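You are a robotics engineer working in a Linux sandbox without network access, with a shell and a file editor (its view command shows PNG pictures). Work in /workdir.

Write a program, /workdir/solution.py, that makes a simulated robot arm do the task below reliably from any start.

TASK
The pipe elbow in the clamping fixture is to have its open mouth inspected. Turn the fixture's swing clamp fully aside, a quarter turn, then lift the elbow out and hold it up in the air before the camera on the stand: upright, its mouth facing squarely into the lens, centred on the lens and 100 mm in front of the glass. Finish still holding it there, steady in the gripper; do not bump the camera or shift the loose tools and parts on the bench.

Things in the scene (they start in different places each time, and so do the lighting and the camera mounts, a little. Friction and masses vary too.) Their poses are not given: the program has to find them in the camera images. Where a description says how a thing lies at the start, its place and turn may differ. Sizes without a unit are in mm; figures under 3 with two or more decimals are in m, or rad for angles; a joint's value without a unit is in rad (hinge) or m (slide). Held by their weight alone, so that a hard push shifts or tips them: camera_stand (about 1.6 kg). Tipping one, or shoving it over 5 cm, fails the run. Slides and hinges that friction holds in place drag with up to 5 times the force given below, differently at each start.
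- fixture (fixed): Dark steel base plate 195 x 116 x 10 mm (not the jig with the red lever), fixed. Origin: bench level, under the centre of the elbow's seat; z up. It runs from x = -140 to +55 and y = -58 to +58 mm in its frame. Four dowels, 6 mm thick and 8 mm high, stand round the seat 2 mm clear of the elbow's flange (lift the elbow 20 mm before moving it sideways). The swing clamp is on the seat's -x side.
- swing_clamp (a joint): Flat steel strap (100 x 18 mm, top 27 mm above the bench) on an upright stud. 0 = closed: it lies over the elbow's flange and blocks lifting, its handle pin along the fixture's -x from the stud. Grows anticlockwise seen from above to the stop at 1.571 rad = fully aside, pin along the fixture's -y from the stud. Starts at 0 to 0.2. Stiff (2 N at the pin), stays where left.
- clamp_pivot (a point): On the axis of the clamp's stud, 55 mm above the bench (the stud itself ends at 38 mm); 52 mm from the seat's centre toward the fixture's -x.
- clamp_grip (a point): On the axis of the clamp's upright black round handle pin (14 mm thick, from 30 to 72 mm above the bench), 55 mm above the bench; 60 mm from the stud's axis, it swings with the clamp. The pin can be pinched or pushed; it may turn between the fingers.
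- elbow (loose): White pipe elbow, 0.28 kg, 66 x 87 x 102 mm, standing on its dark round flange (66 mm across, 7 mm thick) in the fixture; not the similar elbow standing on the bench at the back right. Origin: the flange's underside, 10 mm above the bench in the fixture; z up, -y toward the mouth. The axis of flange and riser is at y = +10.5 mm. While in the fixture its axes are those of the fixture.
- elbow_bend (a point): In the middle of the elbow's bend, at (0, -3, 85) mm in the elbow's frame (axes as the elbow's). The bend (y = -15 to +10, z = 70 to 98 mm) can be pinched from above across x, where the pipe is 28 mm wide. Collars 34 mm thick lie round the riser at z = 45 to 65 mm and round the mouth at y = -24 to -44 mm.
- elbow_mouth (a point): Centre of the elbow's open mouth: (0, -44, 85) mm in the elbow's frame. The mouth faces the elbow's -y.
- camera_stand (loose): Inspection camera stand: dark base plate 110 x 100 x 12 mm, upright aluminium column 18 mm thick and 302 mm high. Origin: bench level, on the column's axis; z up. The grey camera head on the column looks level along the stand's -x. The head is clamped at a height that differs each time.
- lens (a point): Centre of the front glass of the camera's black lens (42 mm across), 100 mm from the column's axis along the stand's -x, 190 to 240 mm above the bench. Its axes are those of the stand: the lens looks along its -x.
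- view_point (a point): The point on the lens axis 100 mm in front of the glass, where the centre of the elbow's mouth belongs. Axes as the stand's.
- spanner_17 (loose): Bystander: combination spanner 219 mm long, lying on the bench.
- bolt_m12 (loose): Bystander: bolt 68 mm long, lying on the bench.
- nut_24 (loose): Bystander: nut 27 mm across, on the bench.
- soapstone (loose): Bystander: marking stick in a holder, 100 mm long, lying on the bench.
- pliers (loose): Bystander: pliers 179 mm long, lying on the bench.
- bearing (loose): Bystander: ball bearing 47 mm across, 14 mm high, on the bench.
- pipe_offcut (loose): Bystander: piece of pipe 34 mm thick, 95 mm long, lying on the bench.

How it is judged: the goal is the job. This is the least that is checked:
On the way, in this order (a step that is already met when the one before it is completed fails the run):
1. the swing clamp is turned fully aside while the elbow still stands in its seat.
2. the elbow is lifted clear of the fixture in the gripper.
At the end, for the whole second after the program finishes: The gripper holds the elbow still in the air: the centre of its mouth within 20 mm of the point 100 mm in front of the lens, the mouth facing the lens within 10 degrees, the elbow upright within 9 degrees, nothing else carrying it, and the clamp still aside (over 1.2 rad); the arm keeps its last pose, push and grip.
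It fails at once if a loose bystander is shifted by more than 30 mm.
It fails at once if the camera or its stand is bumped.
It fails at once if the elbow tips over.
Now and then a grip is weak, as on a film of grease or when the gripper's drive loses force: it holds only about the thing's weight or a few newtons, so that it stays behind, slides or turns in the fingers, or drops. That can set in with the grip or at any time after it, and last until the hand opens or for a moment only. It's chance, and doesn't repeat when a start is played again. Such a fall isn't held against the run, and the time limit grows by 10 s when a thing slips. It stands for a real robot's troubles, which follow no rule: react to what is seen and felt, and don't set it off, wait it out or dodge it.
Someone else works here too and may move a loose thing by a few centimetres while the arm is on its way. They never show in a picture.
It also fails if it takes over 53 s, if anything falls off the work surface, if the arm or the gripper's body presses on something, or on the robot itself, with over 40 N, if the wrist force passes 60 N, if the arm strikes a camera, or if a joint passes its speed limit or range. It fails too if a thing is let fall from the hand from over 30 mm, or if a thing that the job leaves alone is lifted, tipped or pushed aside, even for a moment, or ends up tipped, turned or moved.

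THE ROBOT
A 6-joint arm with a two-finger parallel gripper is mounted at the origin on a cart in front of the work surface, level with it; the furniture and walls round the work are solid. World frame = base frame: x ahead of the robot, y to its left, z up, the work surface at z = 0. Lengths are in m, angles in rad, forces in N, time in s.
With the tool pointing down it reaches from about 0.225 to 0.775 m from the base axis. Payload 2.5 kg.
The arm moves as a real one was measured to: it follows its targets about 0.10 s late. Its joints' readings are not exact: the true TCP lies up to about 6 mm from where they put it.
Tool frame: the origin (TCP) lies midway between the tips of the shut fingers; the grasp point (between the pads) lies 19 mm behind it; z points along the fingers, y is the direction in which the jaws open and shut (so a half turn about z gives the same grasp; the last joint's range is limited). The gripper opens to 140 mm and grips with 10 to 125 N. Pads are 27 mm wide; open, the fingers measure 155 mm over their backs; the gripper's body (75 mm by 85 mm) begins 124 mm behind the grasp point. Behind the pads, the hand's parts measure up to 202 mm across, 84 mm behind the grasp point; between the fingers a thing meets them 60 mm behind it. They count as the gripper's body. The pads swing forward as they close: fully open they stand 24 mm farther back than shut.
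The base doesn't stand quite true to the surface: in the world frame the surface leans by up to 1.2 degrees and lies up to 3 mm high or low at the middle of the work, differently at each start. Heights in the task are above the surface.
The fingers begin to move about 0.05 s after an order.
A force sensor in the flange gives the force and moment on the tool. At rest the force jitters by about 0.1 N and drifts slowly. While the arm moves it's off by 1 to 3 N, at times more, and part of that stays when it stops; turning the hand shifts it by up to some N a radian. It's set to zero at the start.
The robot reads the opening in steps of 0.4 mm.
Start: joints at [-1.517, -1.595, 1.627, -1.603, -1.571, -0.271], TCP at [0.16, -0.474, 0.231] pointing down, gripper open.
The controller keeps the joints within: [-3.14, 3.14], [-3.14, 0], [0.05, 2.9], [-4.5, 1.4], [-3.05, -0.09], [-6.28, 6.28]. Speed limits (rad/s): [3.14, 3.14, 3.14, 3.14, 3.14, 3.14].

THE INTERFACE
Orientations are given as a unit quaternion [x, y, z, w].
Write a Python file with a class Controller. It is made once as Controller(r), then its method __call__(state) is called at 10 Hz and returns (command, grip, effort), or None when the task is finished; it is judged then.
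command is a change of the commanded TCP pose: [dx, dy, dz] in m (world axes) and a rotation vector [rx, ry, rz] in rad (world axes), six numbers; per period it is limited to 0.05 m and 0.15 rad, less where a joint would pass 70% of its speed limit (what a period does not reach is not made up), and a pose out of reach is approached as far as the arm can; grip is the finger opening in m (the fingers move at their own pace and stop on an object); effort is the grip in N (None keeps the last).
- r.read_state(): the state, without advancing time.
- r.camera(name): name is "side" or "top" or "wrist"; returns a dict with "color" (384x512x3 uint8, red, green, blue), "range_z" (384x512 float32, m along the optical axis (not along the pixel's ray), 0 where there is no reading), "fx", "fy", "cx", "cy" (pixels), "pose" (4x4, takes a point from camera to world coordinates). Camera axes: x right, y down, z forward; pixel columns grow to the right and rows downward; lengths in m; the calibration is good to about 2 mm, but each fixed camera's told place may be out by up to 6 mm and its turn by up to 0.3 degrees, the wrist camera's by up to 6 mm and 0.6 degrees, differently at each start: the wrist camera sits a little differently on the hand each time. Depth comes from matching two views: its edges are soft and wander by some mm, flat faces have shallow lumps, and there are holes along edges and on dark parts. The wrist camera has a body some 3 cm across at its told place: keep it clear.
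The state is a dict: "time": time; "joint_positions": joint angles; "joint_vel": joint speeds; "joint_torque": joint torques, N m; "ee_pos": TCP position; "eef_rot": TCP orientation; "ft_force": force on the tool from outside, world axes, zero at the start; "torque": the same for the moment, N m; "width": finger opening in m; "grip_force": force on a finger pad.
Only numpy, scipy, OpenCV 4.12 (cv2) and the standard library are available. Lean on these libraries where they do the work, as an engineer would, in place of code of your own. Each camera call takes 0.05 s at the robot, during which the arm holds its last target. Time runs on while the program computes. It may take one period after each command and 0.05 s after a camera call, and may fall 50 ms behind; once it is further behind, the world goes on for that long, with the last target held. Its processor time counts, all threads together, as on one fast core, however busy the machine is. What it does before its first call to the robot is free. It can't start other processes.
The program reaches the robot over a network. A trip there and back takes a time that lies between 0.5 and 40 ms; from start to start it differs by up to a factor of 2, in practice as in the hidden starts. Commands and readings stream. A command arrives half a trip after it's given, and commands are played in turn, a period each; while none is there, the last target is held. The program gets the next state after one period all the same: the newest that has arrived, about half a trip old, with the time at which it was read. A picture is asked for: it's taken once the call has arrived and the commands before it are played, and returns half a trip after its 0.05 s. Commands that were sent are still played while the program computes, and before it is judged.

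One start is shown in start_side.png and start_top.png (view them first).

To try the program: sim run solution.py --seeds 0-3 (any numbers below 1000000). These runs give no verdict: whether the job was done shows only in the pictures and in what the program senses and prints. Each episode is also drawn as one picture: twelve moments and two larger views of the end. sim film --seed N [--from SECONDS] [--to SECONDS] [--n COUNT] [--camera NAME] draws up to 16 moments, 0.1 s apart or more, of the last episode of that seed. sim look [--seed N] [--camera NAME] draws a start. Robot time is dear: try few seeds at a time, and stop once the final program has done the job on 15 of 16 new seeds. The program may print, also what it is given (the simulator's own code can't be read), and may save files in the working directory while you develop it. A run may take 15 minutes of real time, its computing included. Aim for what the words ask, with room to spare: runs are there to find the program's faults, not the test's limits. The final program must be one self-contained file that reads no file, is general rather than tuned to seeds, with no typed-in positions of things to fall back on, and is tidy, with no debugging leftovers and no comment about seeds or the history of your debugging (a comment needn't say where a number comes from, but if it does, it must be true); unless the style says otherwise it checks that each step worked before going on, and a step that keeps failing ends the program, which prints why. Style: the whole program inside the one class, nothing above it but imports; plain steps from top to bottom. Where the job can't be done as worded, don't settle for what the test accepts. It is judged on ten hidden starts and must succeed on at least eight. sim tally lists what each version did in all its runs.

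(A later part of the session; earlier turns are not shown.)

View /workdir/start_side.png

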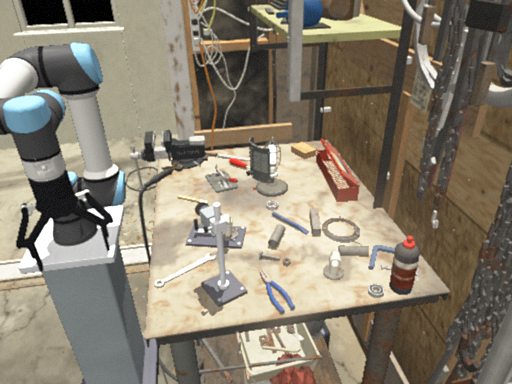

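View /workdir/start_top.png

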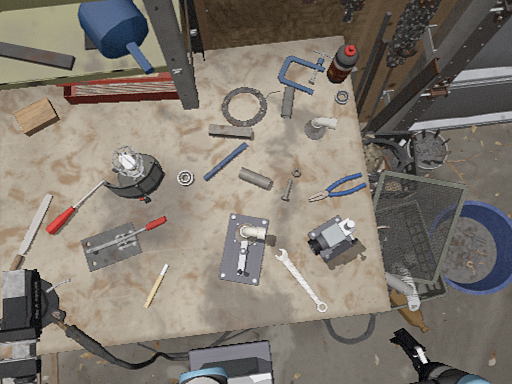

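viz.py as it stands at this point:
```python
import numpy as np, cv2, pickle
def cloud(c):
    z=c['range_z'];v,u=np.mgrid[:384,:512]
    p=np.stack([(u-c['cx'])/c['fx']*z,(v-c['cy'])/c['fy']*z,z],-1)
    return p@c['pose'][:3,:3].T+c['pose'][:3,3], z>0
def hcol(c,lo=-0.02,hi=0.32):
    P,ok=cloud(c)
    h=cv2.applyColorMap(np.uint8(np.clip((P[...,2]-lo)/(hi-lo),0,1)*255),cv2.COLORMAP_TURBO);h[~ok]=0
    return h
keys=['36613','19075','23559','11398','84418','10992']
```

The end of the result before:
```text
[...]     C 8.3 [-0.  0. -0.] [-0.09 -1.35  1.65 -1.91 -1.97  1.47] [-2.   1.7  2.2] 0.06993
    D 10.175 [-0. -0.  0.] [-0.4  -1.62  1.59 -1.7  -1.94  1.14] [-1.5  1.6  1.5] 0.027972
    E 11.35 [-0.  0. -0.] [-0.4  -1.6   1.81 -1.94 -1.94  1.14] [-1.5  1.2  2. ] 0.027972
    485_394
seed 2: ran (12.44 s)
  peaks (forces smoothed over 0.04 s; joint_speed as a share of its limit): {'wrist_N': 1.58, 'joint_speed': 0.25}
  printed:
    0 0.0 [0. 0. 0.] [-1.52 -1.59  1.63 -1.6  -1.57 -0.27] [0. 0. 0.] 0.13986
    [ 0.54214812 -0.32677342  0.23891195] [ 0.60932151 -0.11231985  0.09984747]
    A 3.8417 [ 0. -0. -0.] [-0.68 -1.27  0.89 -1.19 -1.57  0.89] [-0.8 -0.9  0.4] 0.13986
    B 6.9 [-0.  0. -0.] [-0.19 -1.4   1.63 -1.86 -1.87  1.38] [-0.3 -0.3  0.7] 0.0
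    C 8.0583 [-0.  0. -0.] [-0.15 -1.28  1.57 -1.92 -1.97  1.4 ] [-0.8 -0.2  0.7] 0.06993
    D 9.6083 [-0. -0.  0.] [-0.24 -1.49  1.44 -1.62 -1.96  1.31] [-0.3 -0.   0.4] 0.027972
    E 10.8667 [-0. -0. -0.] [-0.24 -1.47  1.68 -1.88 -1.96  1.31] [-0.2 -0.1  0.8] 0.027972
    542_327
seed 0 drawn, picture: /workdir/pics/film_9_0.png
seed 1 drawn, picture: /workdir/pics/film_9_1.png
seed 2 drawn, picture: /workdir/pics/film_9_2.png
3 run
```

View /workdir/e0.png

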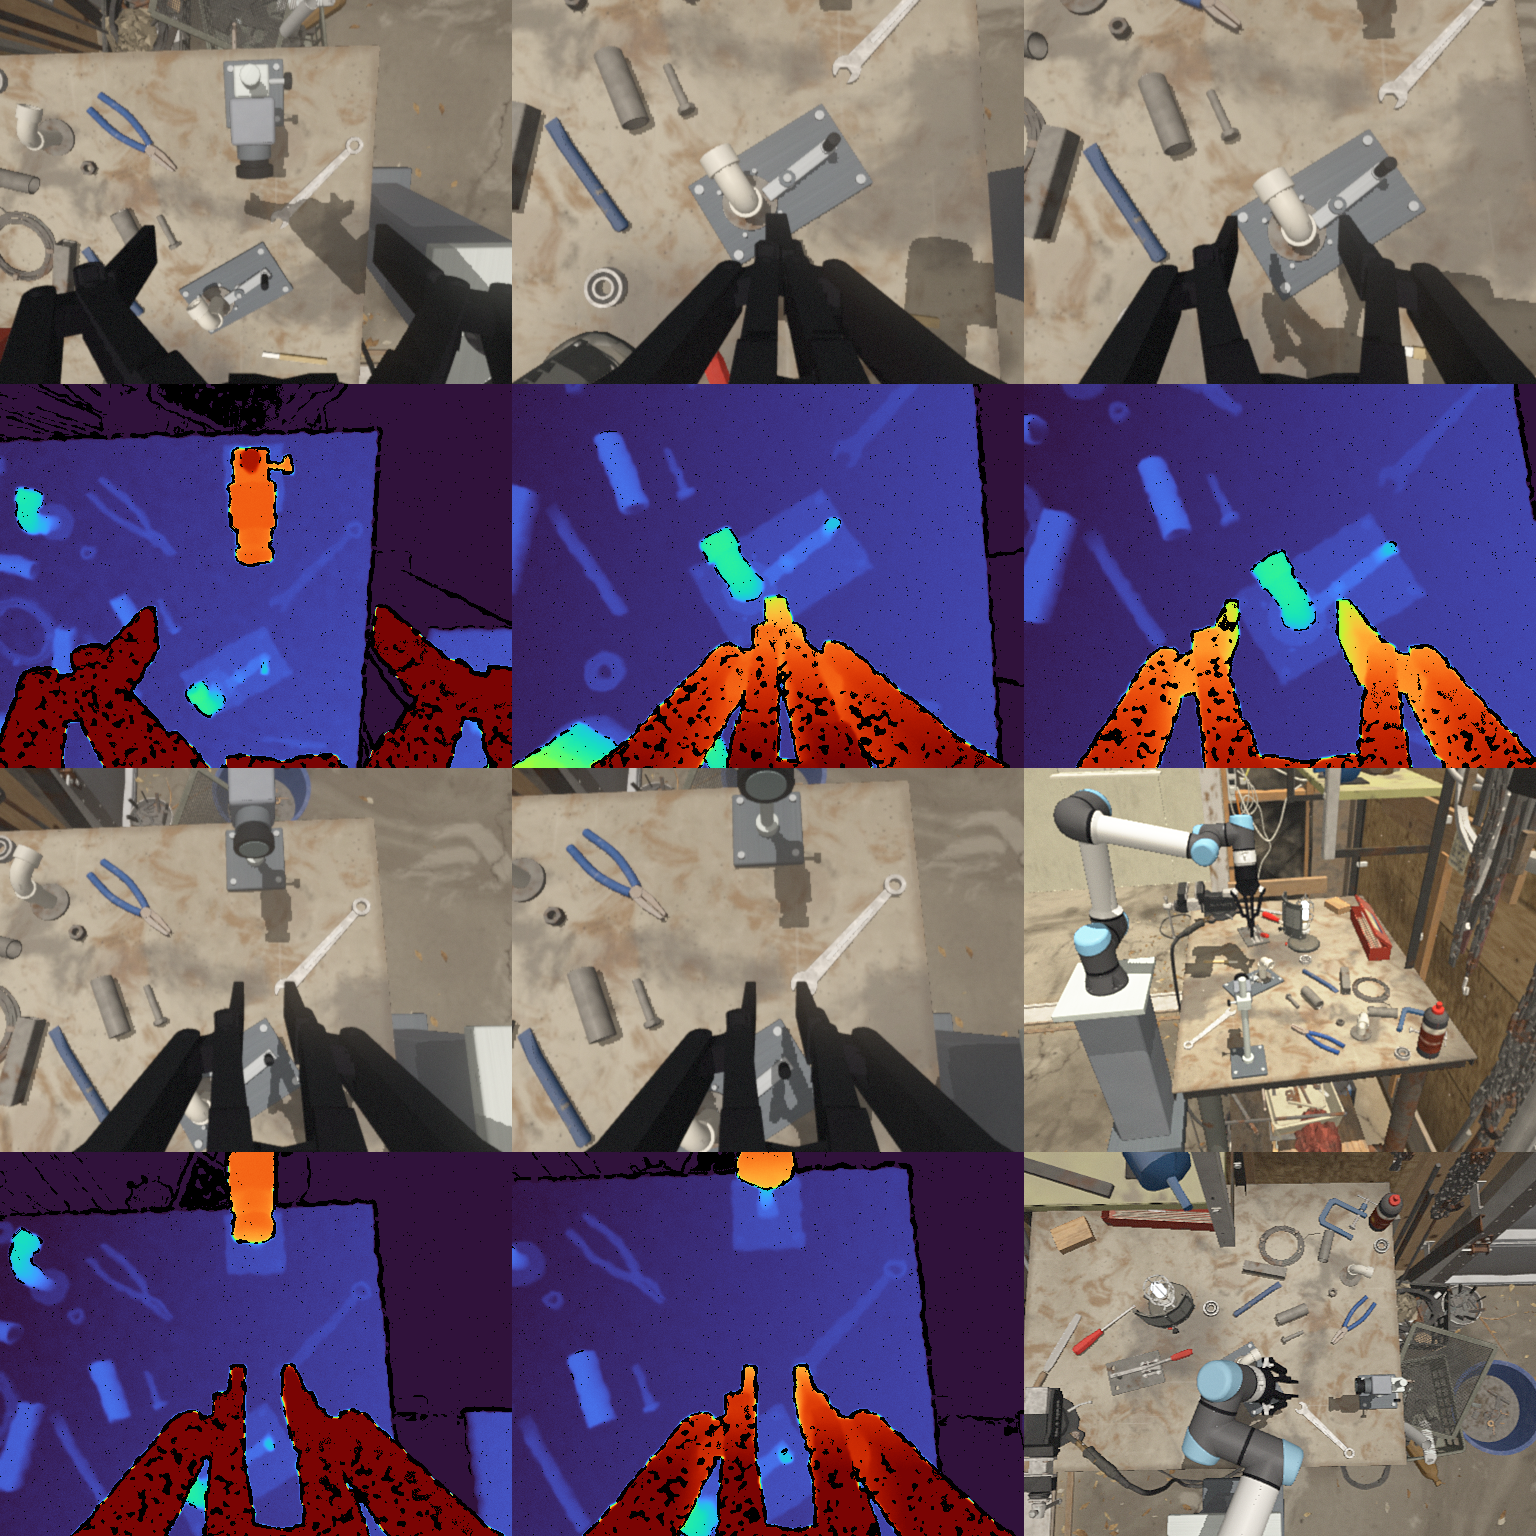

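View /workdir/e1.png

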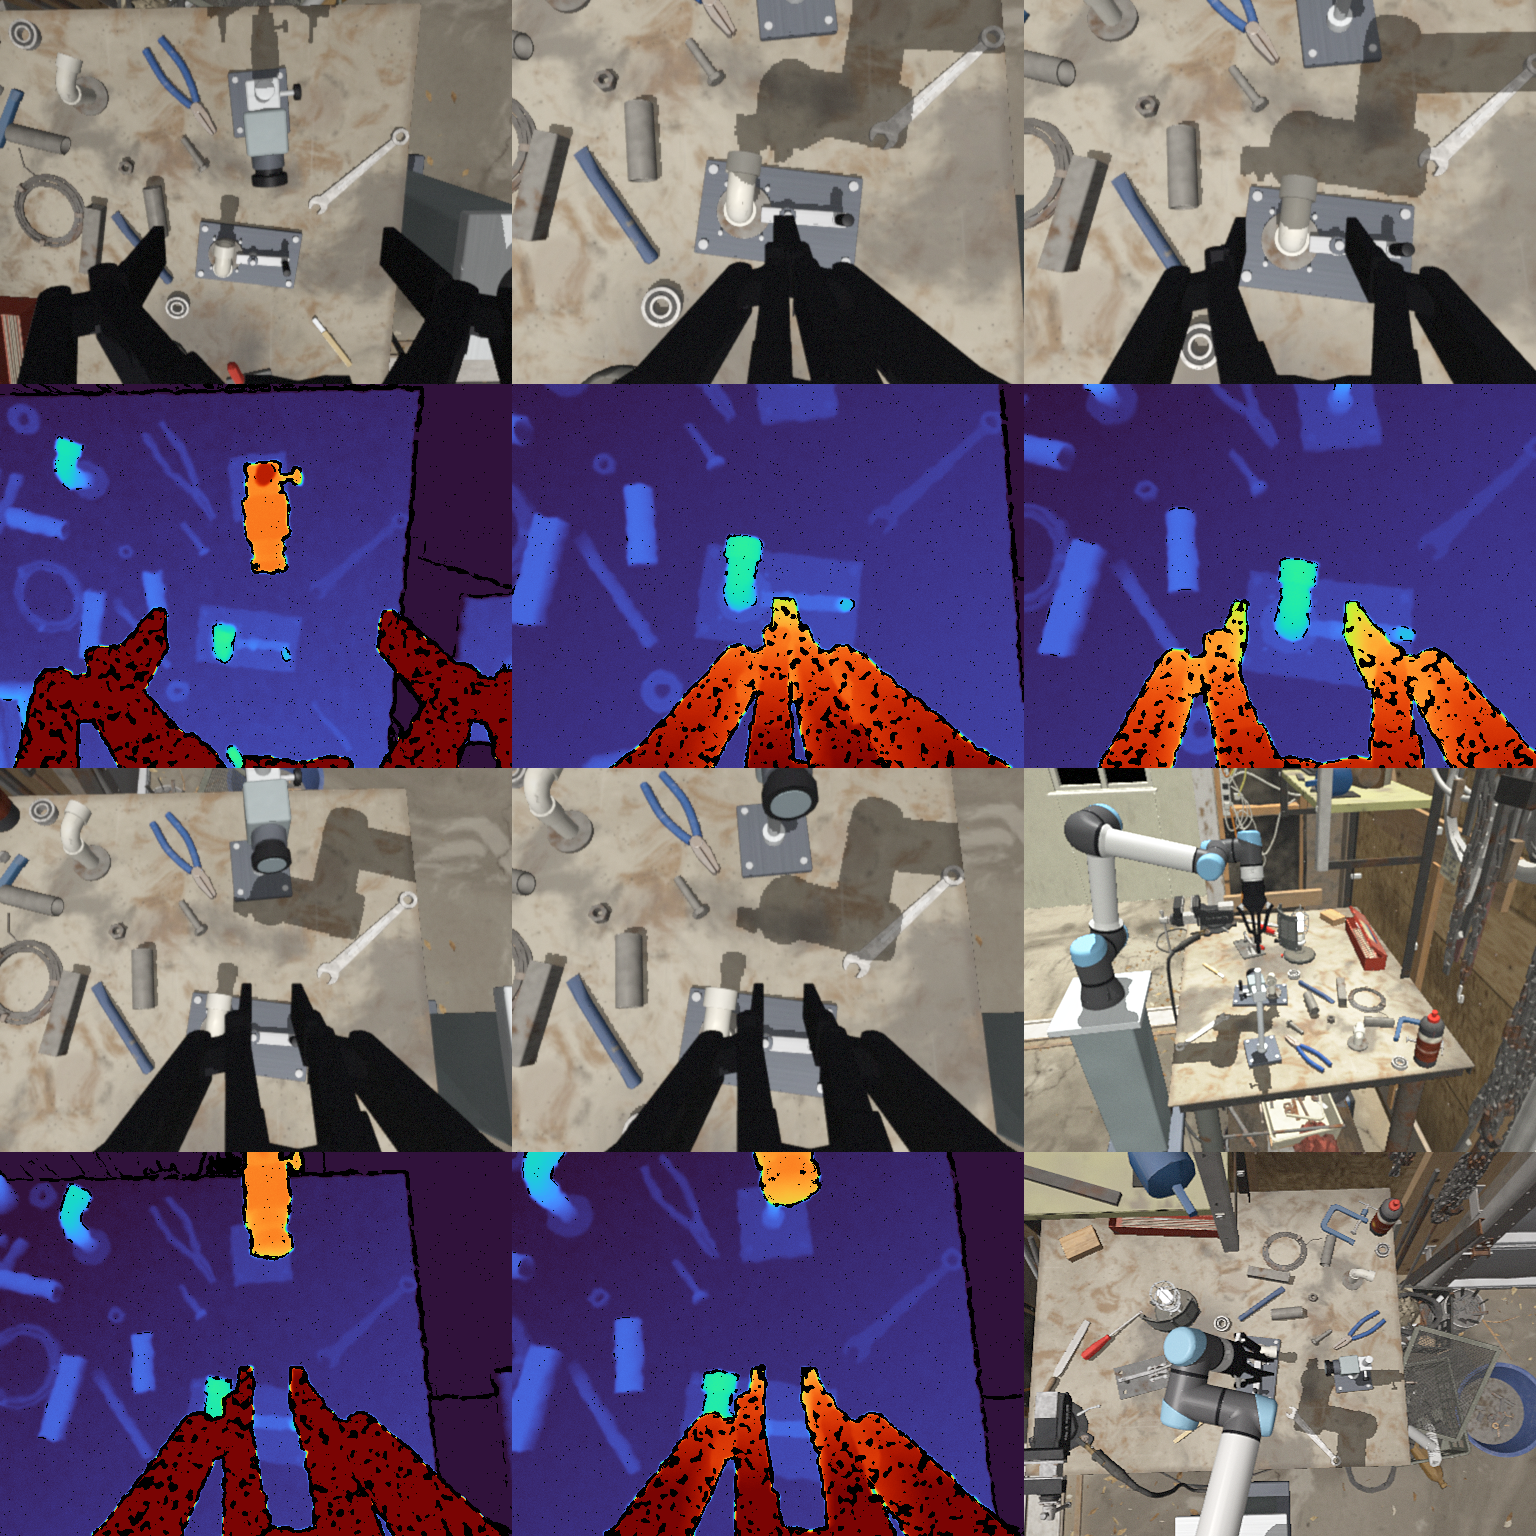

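```bash
cd /workdir; cat >> viz.py <<'E'
from scipy.spatial.transform import Rotation as Rot
def plane(P):
    q=P[(abs(P[:,2])<.03)][::7]
    k=np.ones(len(q),bool);A=np.c_[q[:,:2],np.ones(len(q))]
    for t in(.012,.006,.003,.002,.002):
        co=np.linalg.lstsq(A[k],q[k,2],rcond=None)[0];k=abs(A@co-q[:,2])<t
    return co,np.std((A@co-q[:,2])[k])
def level(c):
    P,ok=cloud(c);P=P[ok];co,sd=plane(P)
    n=np.array([-co[0],-co[1],1]);R=Rot.align_vectors([n/np.linalg.norm(n)],[[0,0,1]])[0]
    return R.inv().apply(P-[0,0,co[2]]),c['color'][ok],co,sd
def scat(Q,col,ax,c,S=2000,N=500):
    im=np.full((N,N,3),(60,90,60),np.uint8)
    for g in np.arange(-.3,.5,.01):
        t=(90,130,90) if round(g*100)%5==0 else (70,102,70)
        x=int(N/2+(g-c[0])*S);y=int(N/2-(g-c[1])*S)
        cv2.line(im,(x,0),(x,N),t);cv2.line(im,(0,y),(N,y),t)
    u=(N/2+(Q[:,ax[0]]-c[0])*S).astype(int);v=(N/2-(Q[:,ax[1]]-c[1])*S).astype(int)
    k=(u>0)&(u<N-1)&(v>0)&(v<N-1)
    for a in(0,1):
      for b in(0,1): im[v[k]+a,u[k]+b]=col[k][:,::-1]
    return im
E
cat > m.py <<'E'
from viz import *
import glob
rows=[]
for f in sorted(glob.glob('d/e_*')):
    d=pickle.load(open(f,'rb'));hx,hy=[int(a)/1000 for a in f[4:-4].split('_')];hy=-hy
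    for n,k in [('0','top'),('0','side')]+[(n,'wrist') for n in 'ABCDE']:
        P,col,co,sd=level(d[n][k]);print(n,k,np.degrees(co[:2]).round(2),round((co@[.55,-.2,1])*1000,1),round(sd*1000,2))
    P,col,co,sd=level(d['A']['wrist'])
    m=(np.hypot(P[:,0]-hx,P[:,1]-hy)<.1)&(P[:,2]>.15)&(P[:,2]<.32)
    Q=P[m];t=Q[Q[:,2]>.295];c=t.mean(0);print('col',c,np.median(t[:,2]))
    h=Q[np.hypot(*(Q-c)[:,:2].T)>.06].mean(0);a=np.arctan2(*(c-h)[[1,0]])
    R=Rot.from_euler('z',-a);c[2]=0;Q=R.apply(Q-c)
    r=[scat(Q,col[m],(0,1),(-.04,0),3000),scat(Q,col[m],(0,2),(-.04,.25),3000)]
    P,col,co,sd=level(d['D']['wrist']);m=(np.hypot(P[:,0]-hx,P[:,1]-hy)<.1)&(P[:,2]>.15)&(P[:,2]<.32);Q=R.apply(P[m]-c)
    r+=[scat(Q,col[m],(0,2),(-.04,.25),3000)]
    P,col,co,sd=level(d['E']['wrist']);m=(np.hypot(P[:,0]-hx,P[:,1]-hy)<.1)&(P[:,2]>.15)&(P[:,2]<.32);Q=R.apply(P[m]-c)
    r+=[scat(Q,col[m],(0,2),(-.04,.25),3000)]
    rows.append(np.hstack(r))
cv2.imwrite('a.png',np.vstack(rows))
rows=[]
for f in sorted(glob.glob('d/e_*')):
    d=pickle.load(open(f,'rb'));r=[]
    for n in '0BCD':
        st=d[n]['st'];P,ok=cloud(d[n]['wrist']);ok&=(d[n]['wrist']['range_z']<.27)&(d[n]['wrist']['color'].max(-1)<70)
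        Q=Rot.from_quat(st['eef_rot']).inv().apply(P[ok]-st['ee_pos'])
        r.append(scat(Q,np.full((len(Q),3),255),(1,2),(0,-.08),2000))
    rows.append(np.hstack(r))
cv2.imwrite('b.png',np.vstack(rows[:2]))
c=d['C']['wrist'];cv2.imwrite('c.png',np.hstack([cv2.resize(pickle.load(open(f,'rb'))['C']['wrist']['color'][120:310,200:410,::-1],None,fx=3,fy=3,interpolation=cv2.INTER_CUBIC) for f in sorted(glob.glob('d/e_*'))]))
E
python3 m.py
```

View /workdir/a.png

View /workdir/b.png

View /workdir/c.png

```text
0 top [-0.96  0.11] -1.1 1.14
0 side [-0.94 -0.06] 1.3 1.13
A wrist [-1.06  0.66] -0.2 0.96
B wrist [-1.72  0.39] -4.6 0.8
C wrist [-1.84  0.37] -4.3 0.78
D wrist [-1.75  0.5 ] -5.0 0.9
E wrist [-1.75  0.51] -4.8 0.83
col [ 0.49408489 -0.44009655  0.30120412] 0.30182793888710646
0 top [0.34 0.92] 0.0 1.15
0 side [0.44 1.05] 4.2 1.11
A wrist [-0.39  1.34] -4.3 0.96
B wrist [-0.81  1.15] -7.7 0.8
C wrist [-0.88  1.14] -7.4 0.78
D wrist [-0.86  1.16] -8.3 0.92
E wrist [-0.86  1.16] -8.4 0.83
col [ 0.54251937 -0.35780438  0.30018726] 0.3006267021980208
0 top [-0.04  0.62] 5.1 1.14
0 side [-0.17  0.81] 3.1 1.14
A wrist [0.12 1.3 ] 2.3 0.95
B wrist [-0.41  1.16] -1.2 0.8
C wrist [-0.55  1.15] -1.3 0.79
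D wrist [-0.57  1.1 ] -1.8 0.9
E wrist [-0.58  1.11] -2.0 0.81
col [ 0.55829579 -0.33944056  0.30028488] 0.3006978480436275
```

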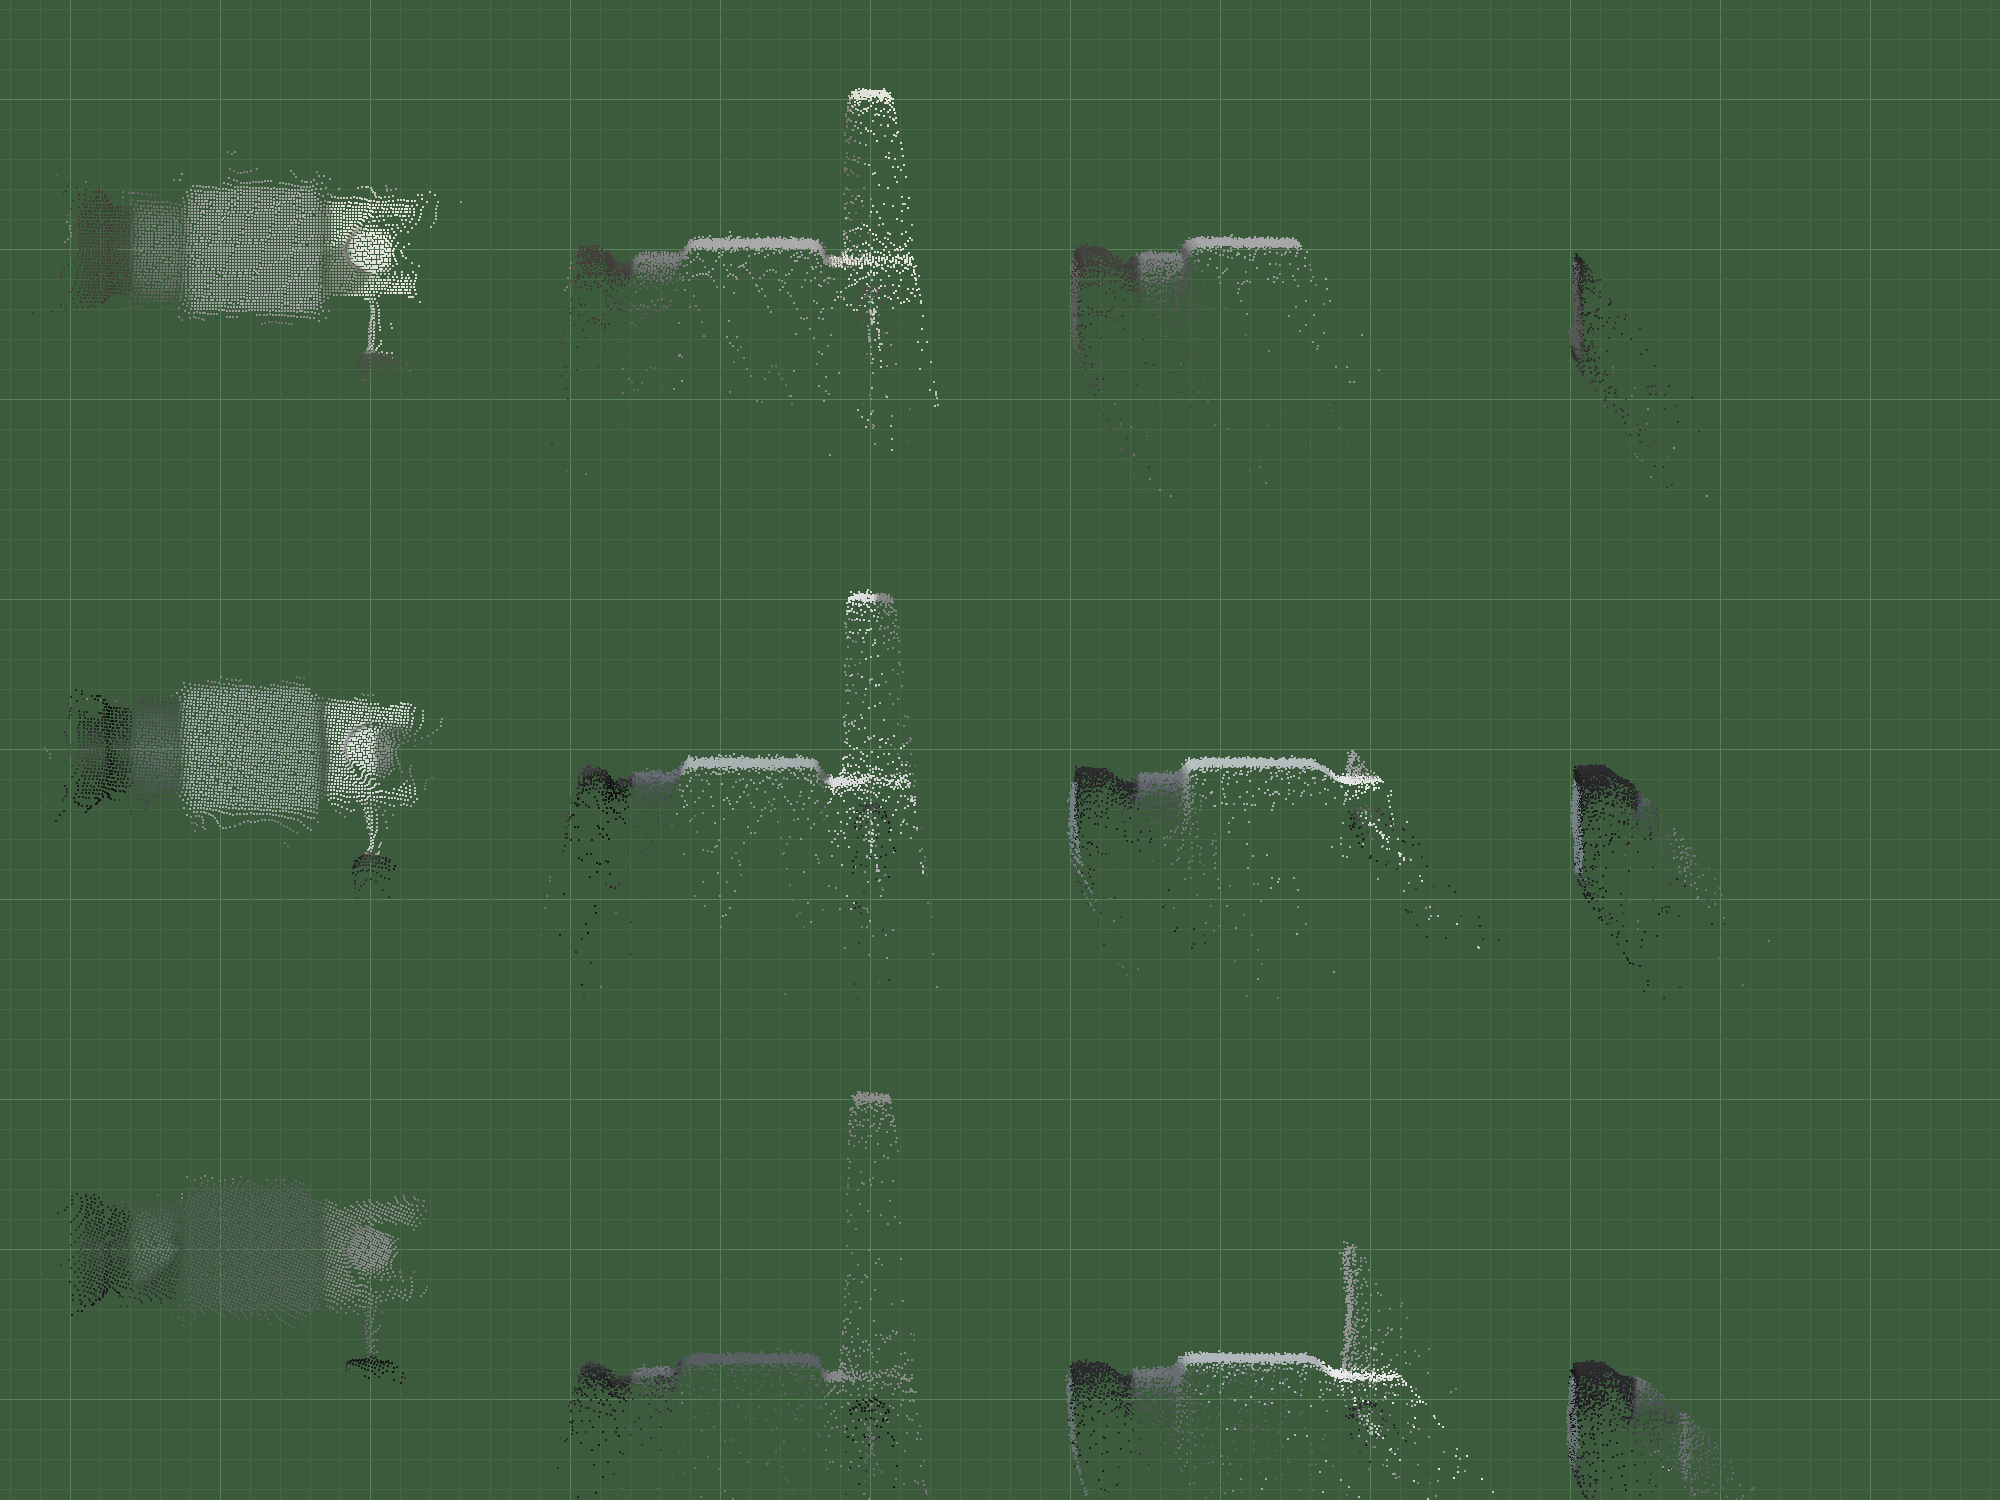

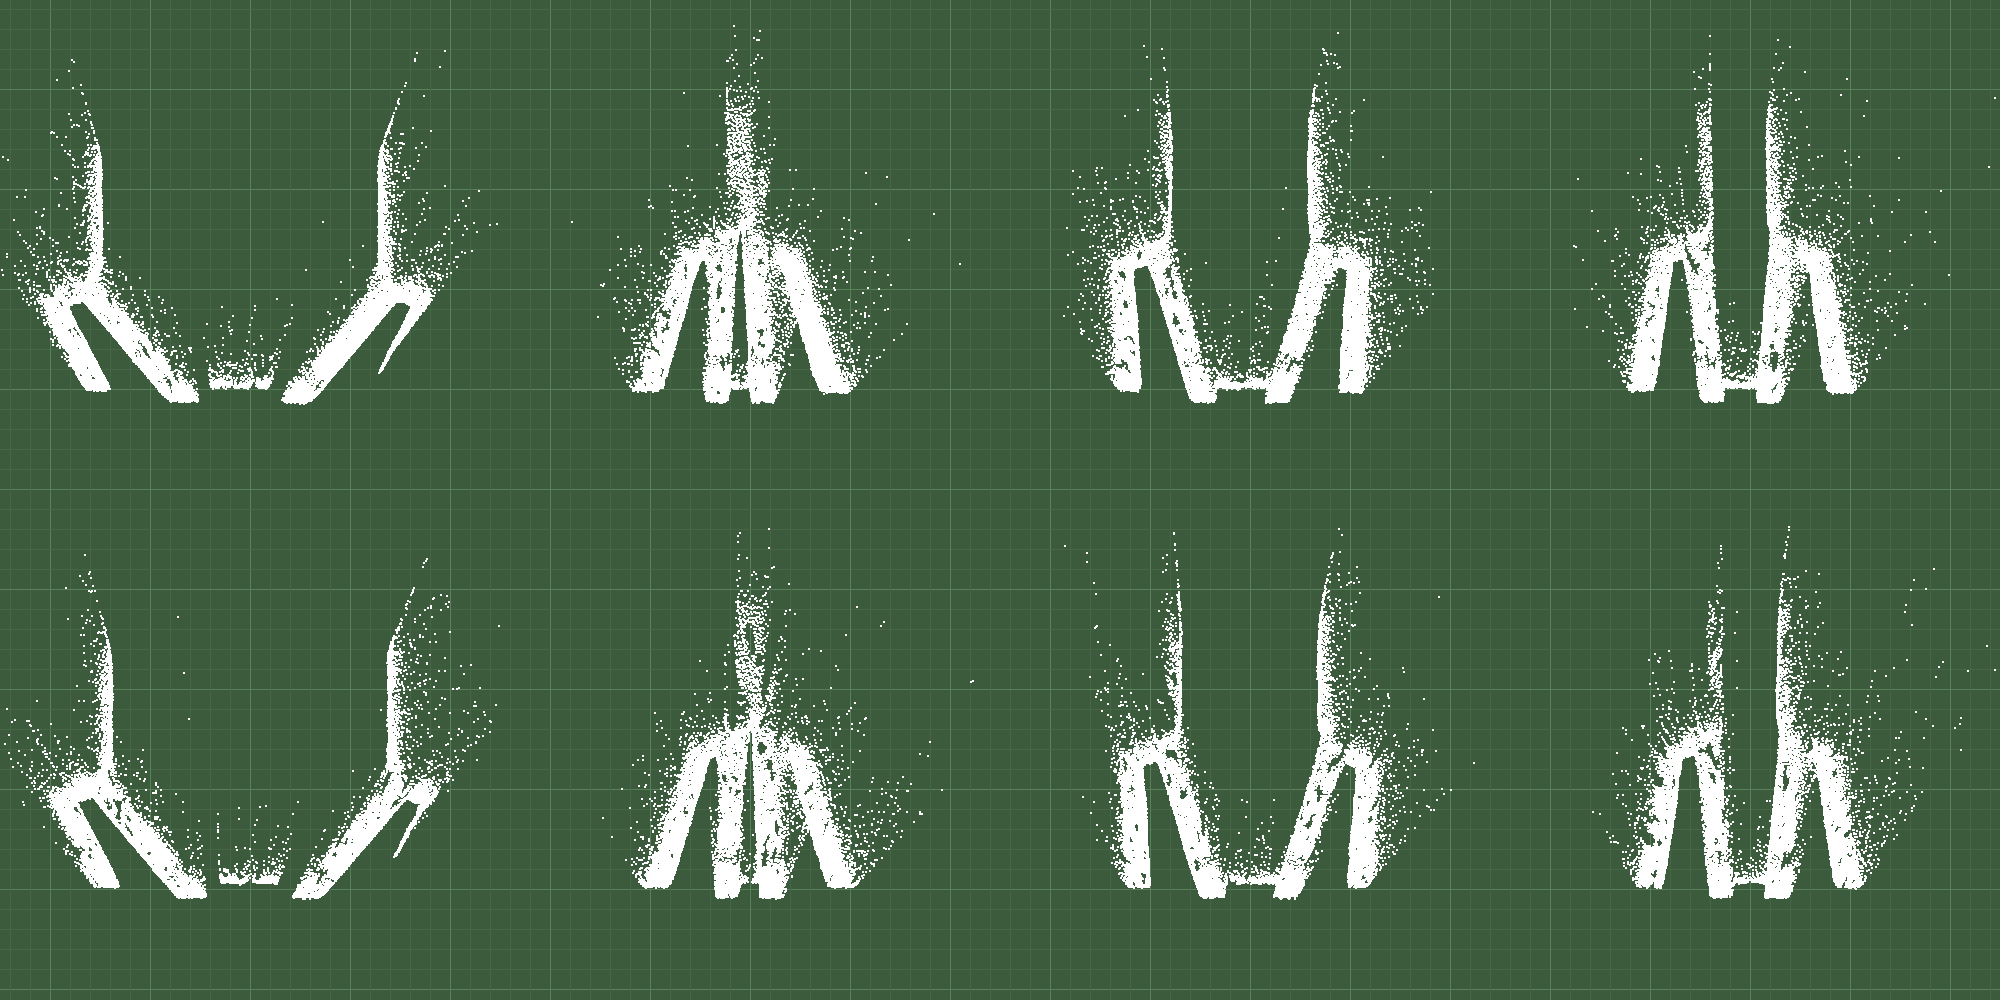

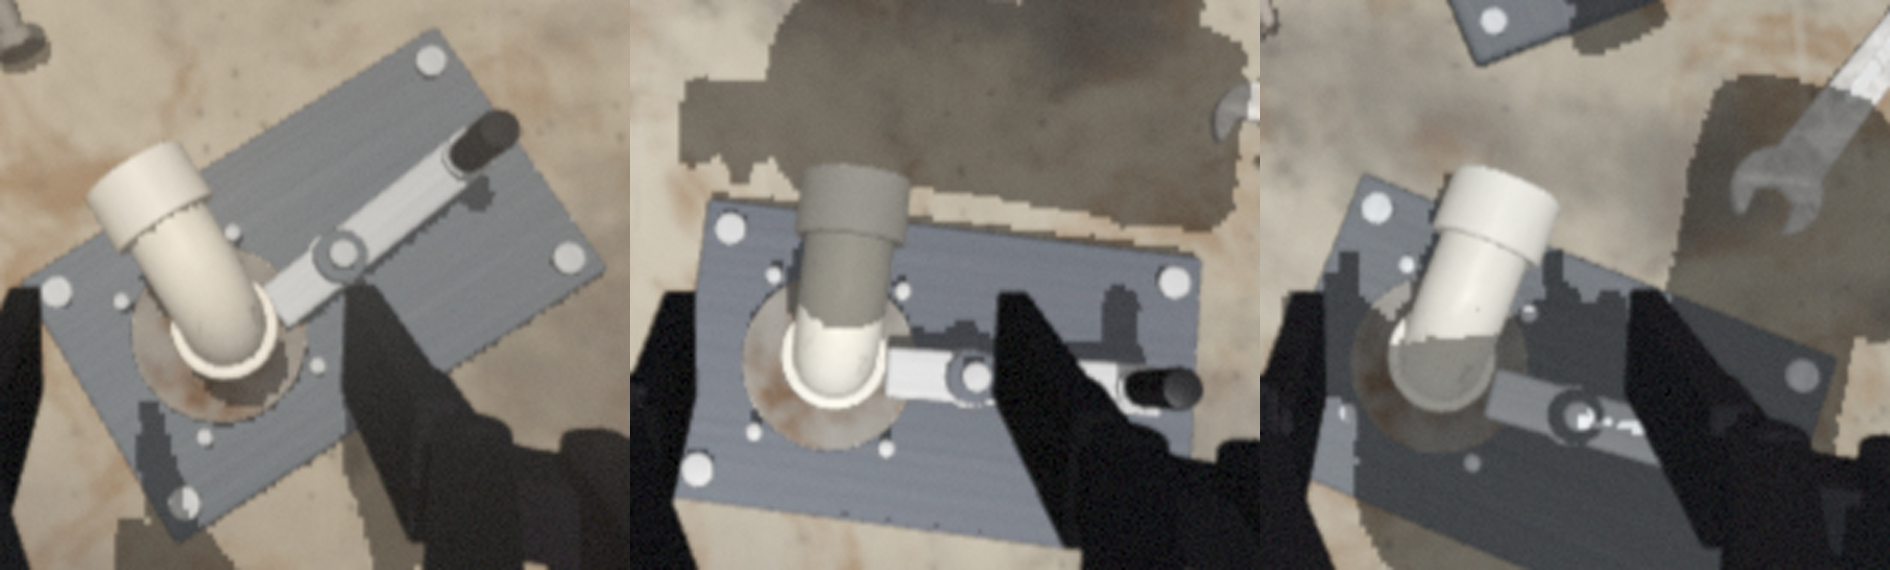

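```bash
cd /workdir; cat > m2.py <<'E'
from viz import *
import glob
from scipy.optimize import least_squares
from scipy import ndimage as ni
def cyl(r,a,R,lo,hi):
    d=np.stack([r-R,np.maximum(lo-a,a-hi)]);return np.linalg.norm(np.maximum(d,0),axis=0)+np.minimum(d.max(0),0)
def sdf(q,B):
    x,y,z=q.T*1000
    r=np.hypot(x,y);m=np.hypot(x,z-85)
    a=np.maximum(y+B,0);b=np.maximum(z-85+B,0)
    bend=np.where((a>0)|(b>0),np.hypot(x,np.hypot(a,b)-B),99)-14
    bend=np.maximum(bend,np.maximum(-54.5-y,-z))
    return np.min([bend,cyl(r,z,33,0,7),cyl(r,z,17,45,65),cyl(m,y,17,-54.5,-34.5)],0)
rows=[]
for f,yaw in zip(sorted(glob.glob('d/e_*')),(.55,-.1,-.35)):
  d=pickle.load(open(f,'rb'))
  for n in 'C':
    c=d[n]['wrist'];z=c['range_z']
    P,col,co,sd=level(c)
    k=(P[:,2]>.085)&(P[:,2]<.12)&(np.linalg.norm(P[:,:2]-d[n]['st']['ee_pos'][:2],axis=1)<.1)&(col.max(1)>60)
    e=P[k].mean(0);e[2]=.01;e[:2]+=.024*np.array([-np.sin(yaw),np.cos(yaw)])
    k=(P[:,2]>.07)&(P[:,2]<.12)&(np.linalg.norm(P[:,:2]-e[:2],axis=1)<.07)&(col.max(1)>60)
    fn=lambda p:sdf(Rot.from_euler('z',-p[3]).apply(P[k]-p[:3]),p[4])
    s=least_squares(fn,[*e,yaw,22],loss='cauchy',f_scale=1,x_scale=[.001,.001,.001,.02,1]);print(s.x,np.median(abs(s.fun)))
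    p=s.x;Q=Rot.from_euler('z',-p[3]).apply(P-[p[0],p[1],0]);m=(abs(Q[:,1])<.07)&(Q[:,2]<.125)
    hc=cv2.applyColorMap(np.uint8(np.clip(Q[:,2]/.04,0,1)*255)[:,None],cv2.COLORMAP_TURBO)[:,0,::-1]
    m2=m&(abs(Q[:,0])<.004)
    rows.append(np.hstack([scat(Q[m],col[m],(0,1),(-.04,0),2200),scat(Q[m],hc[m],(0,1),(-.04,0),2200),scat(Q[m2],col[m2],(1,2),(-.01,.06),4000),scat(Q[m],col[m],(0,2),(-.04,.06),2200)]))
cv2.imwrite('a.png',np.vstack(rows))
R=[]
for f in sorted(glob.glob('d/e_*')):
    d=pickle.load(open(f,'rb'));g=np.maximum(d['0']['wrist']['color'],d['A']['wrist']['color'])
    c=d['0']['wrist'];st=d['0']['st'];im=cv2.resize(g[205:275,130:420,::-1],None,fx=6,fy=6,interpolation=cv2.INTER_LINEAR)
    for x in(-.0135,.0135):
      for y in(-.0775,-.07,.07,.0775):
        w=Rot.from_quat(st['eef_rot']).apply([x,y,-.024])+st['ee_pos'];q=(w-c['pose'][:3,3])@c['pose'][:3,:3]
        u=q[0]/q[2]*c['fx']+c['cx'];v=q[1]/q[2]*c['fy']+c['cy'];cv2.circle(im,(int((u-130+.5)*6),int((v-205+.5)*6)),3,(0,0,255),-1)
    R.append(im)
cv2.imwrite('b.png',np.vstack(R))
E
python3 m2.py
```

View /workdir/a.png

View /workdir/b.png

```text
[ 5.68795058e-01 -5.42292004e-02  9.65805692e-03  5.32042385e-01
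  2.58685336e+01] 0.5348646325533872
[ 6.06614249e-01 -8.38161037e-02  9.27636941e-03 -1.12495624e-01
  2.61772164e+01] 0.6104267982938278
[ 5.98645369e-01 -1.55426424e-01  9.28760028e-03 -3.88420538e-01
  2.58158655e+01] 0.4878972810824731
```

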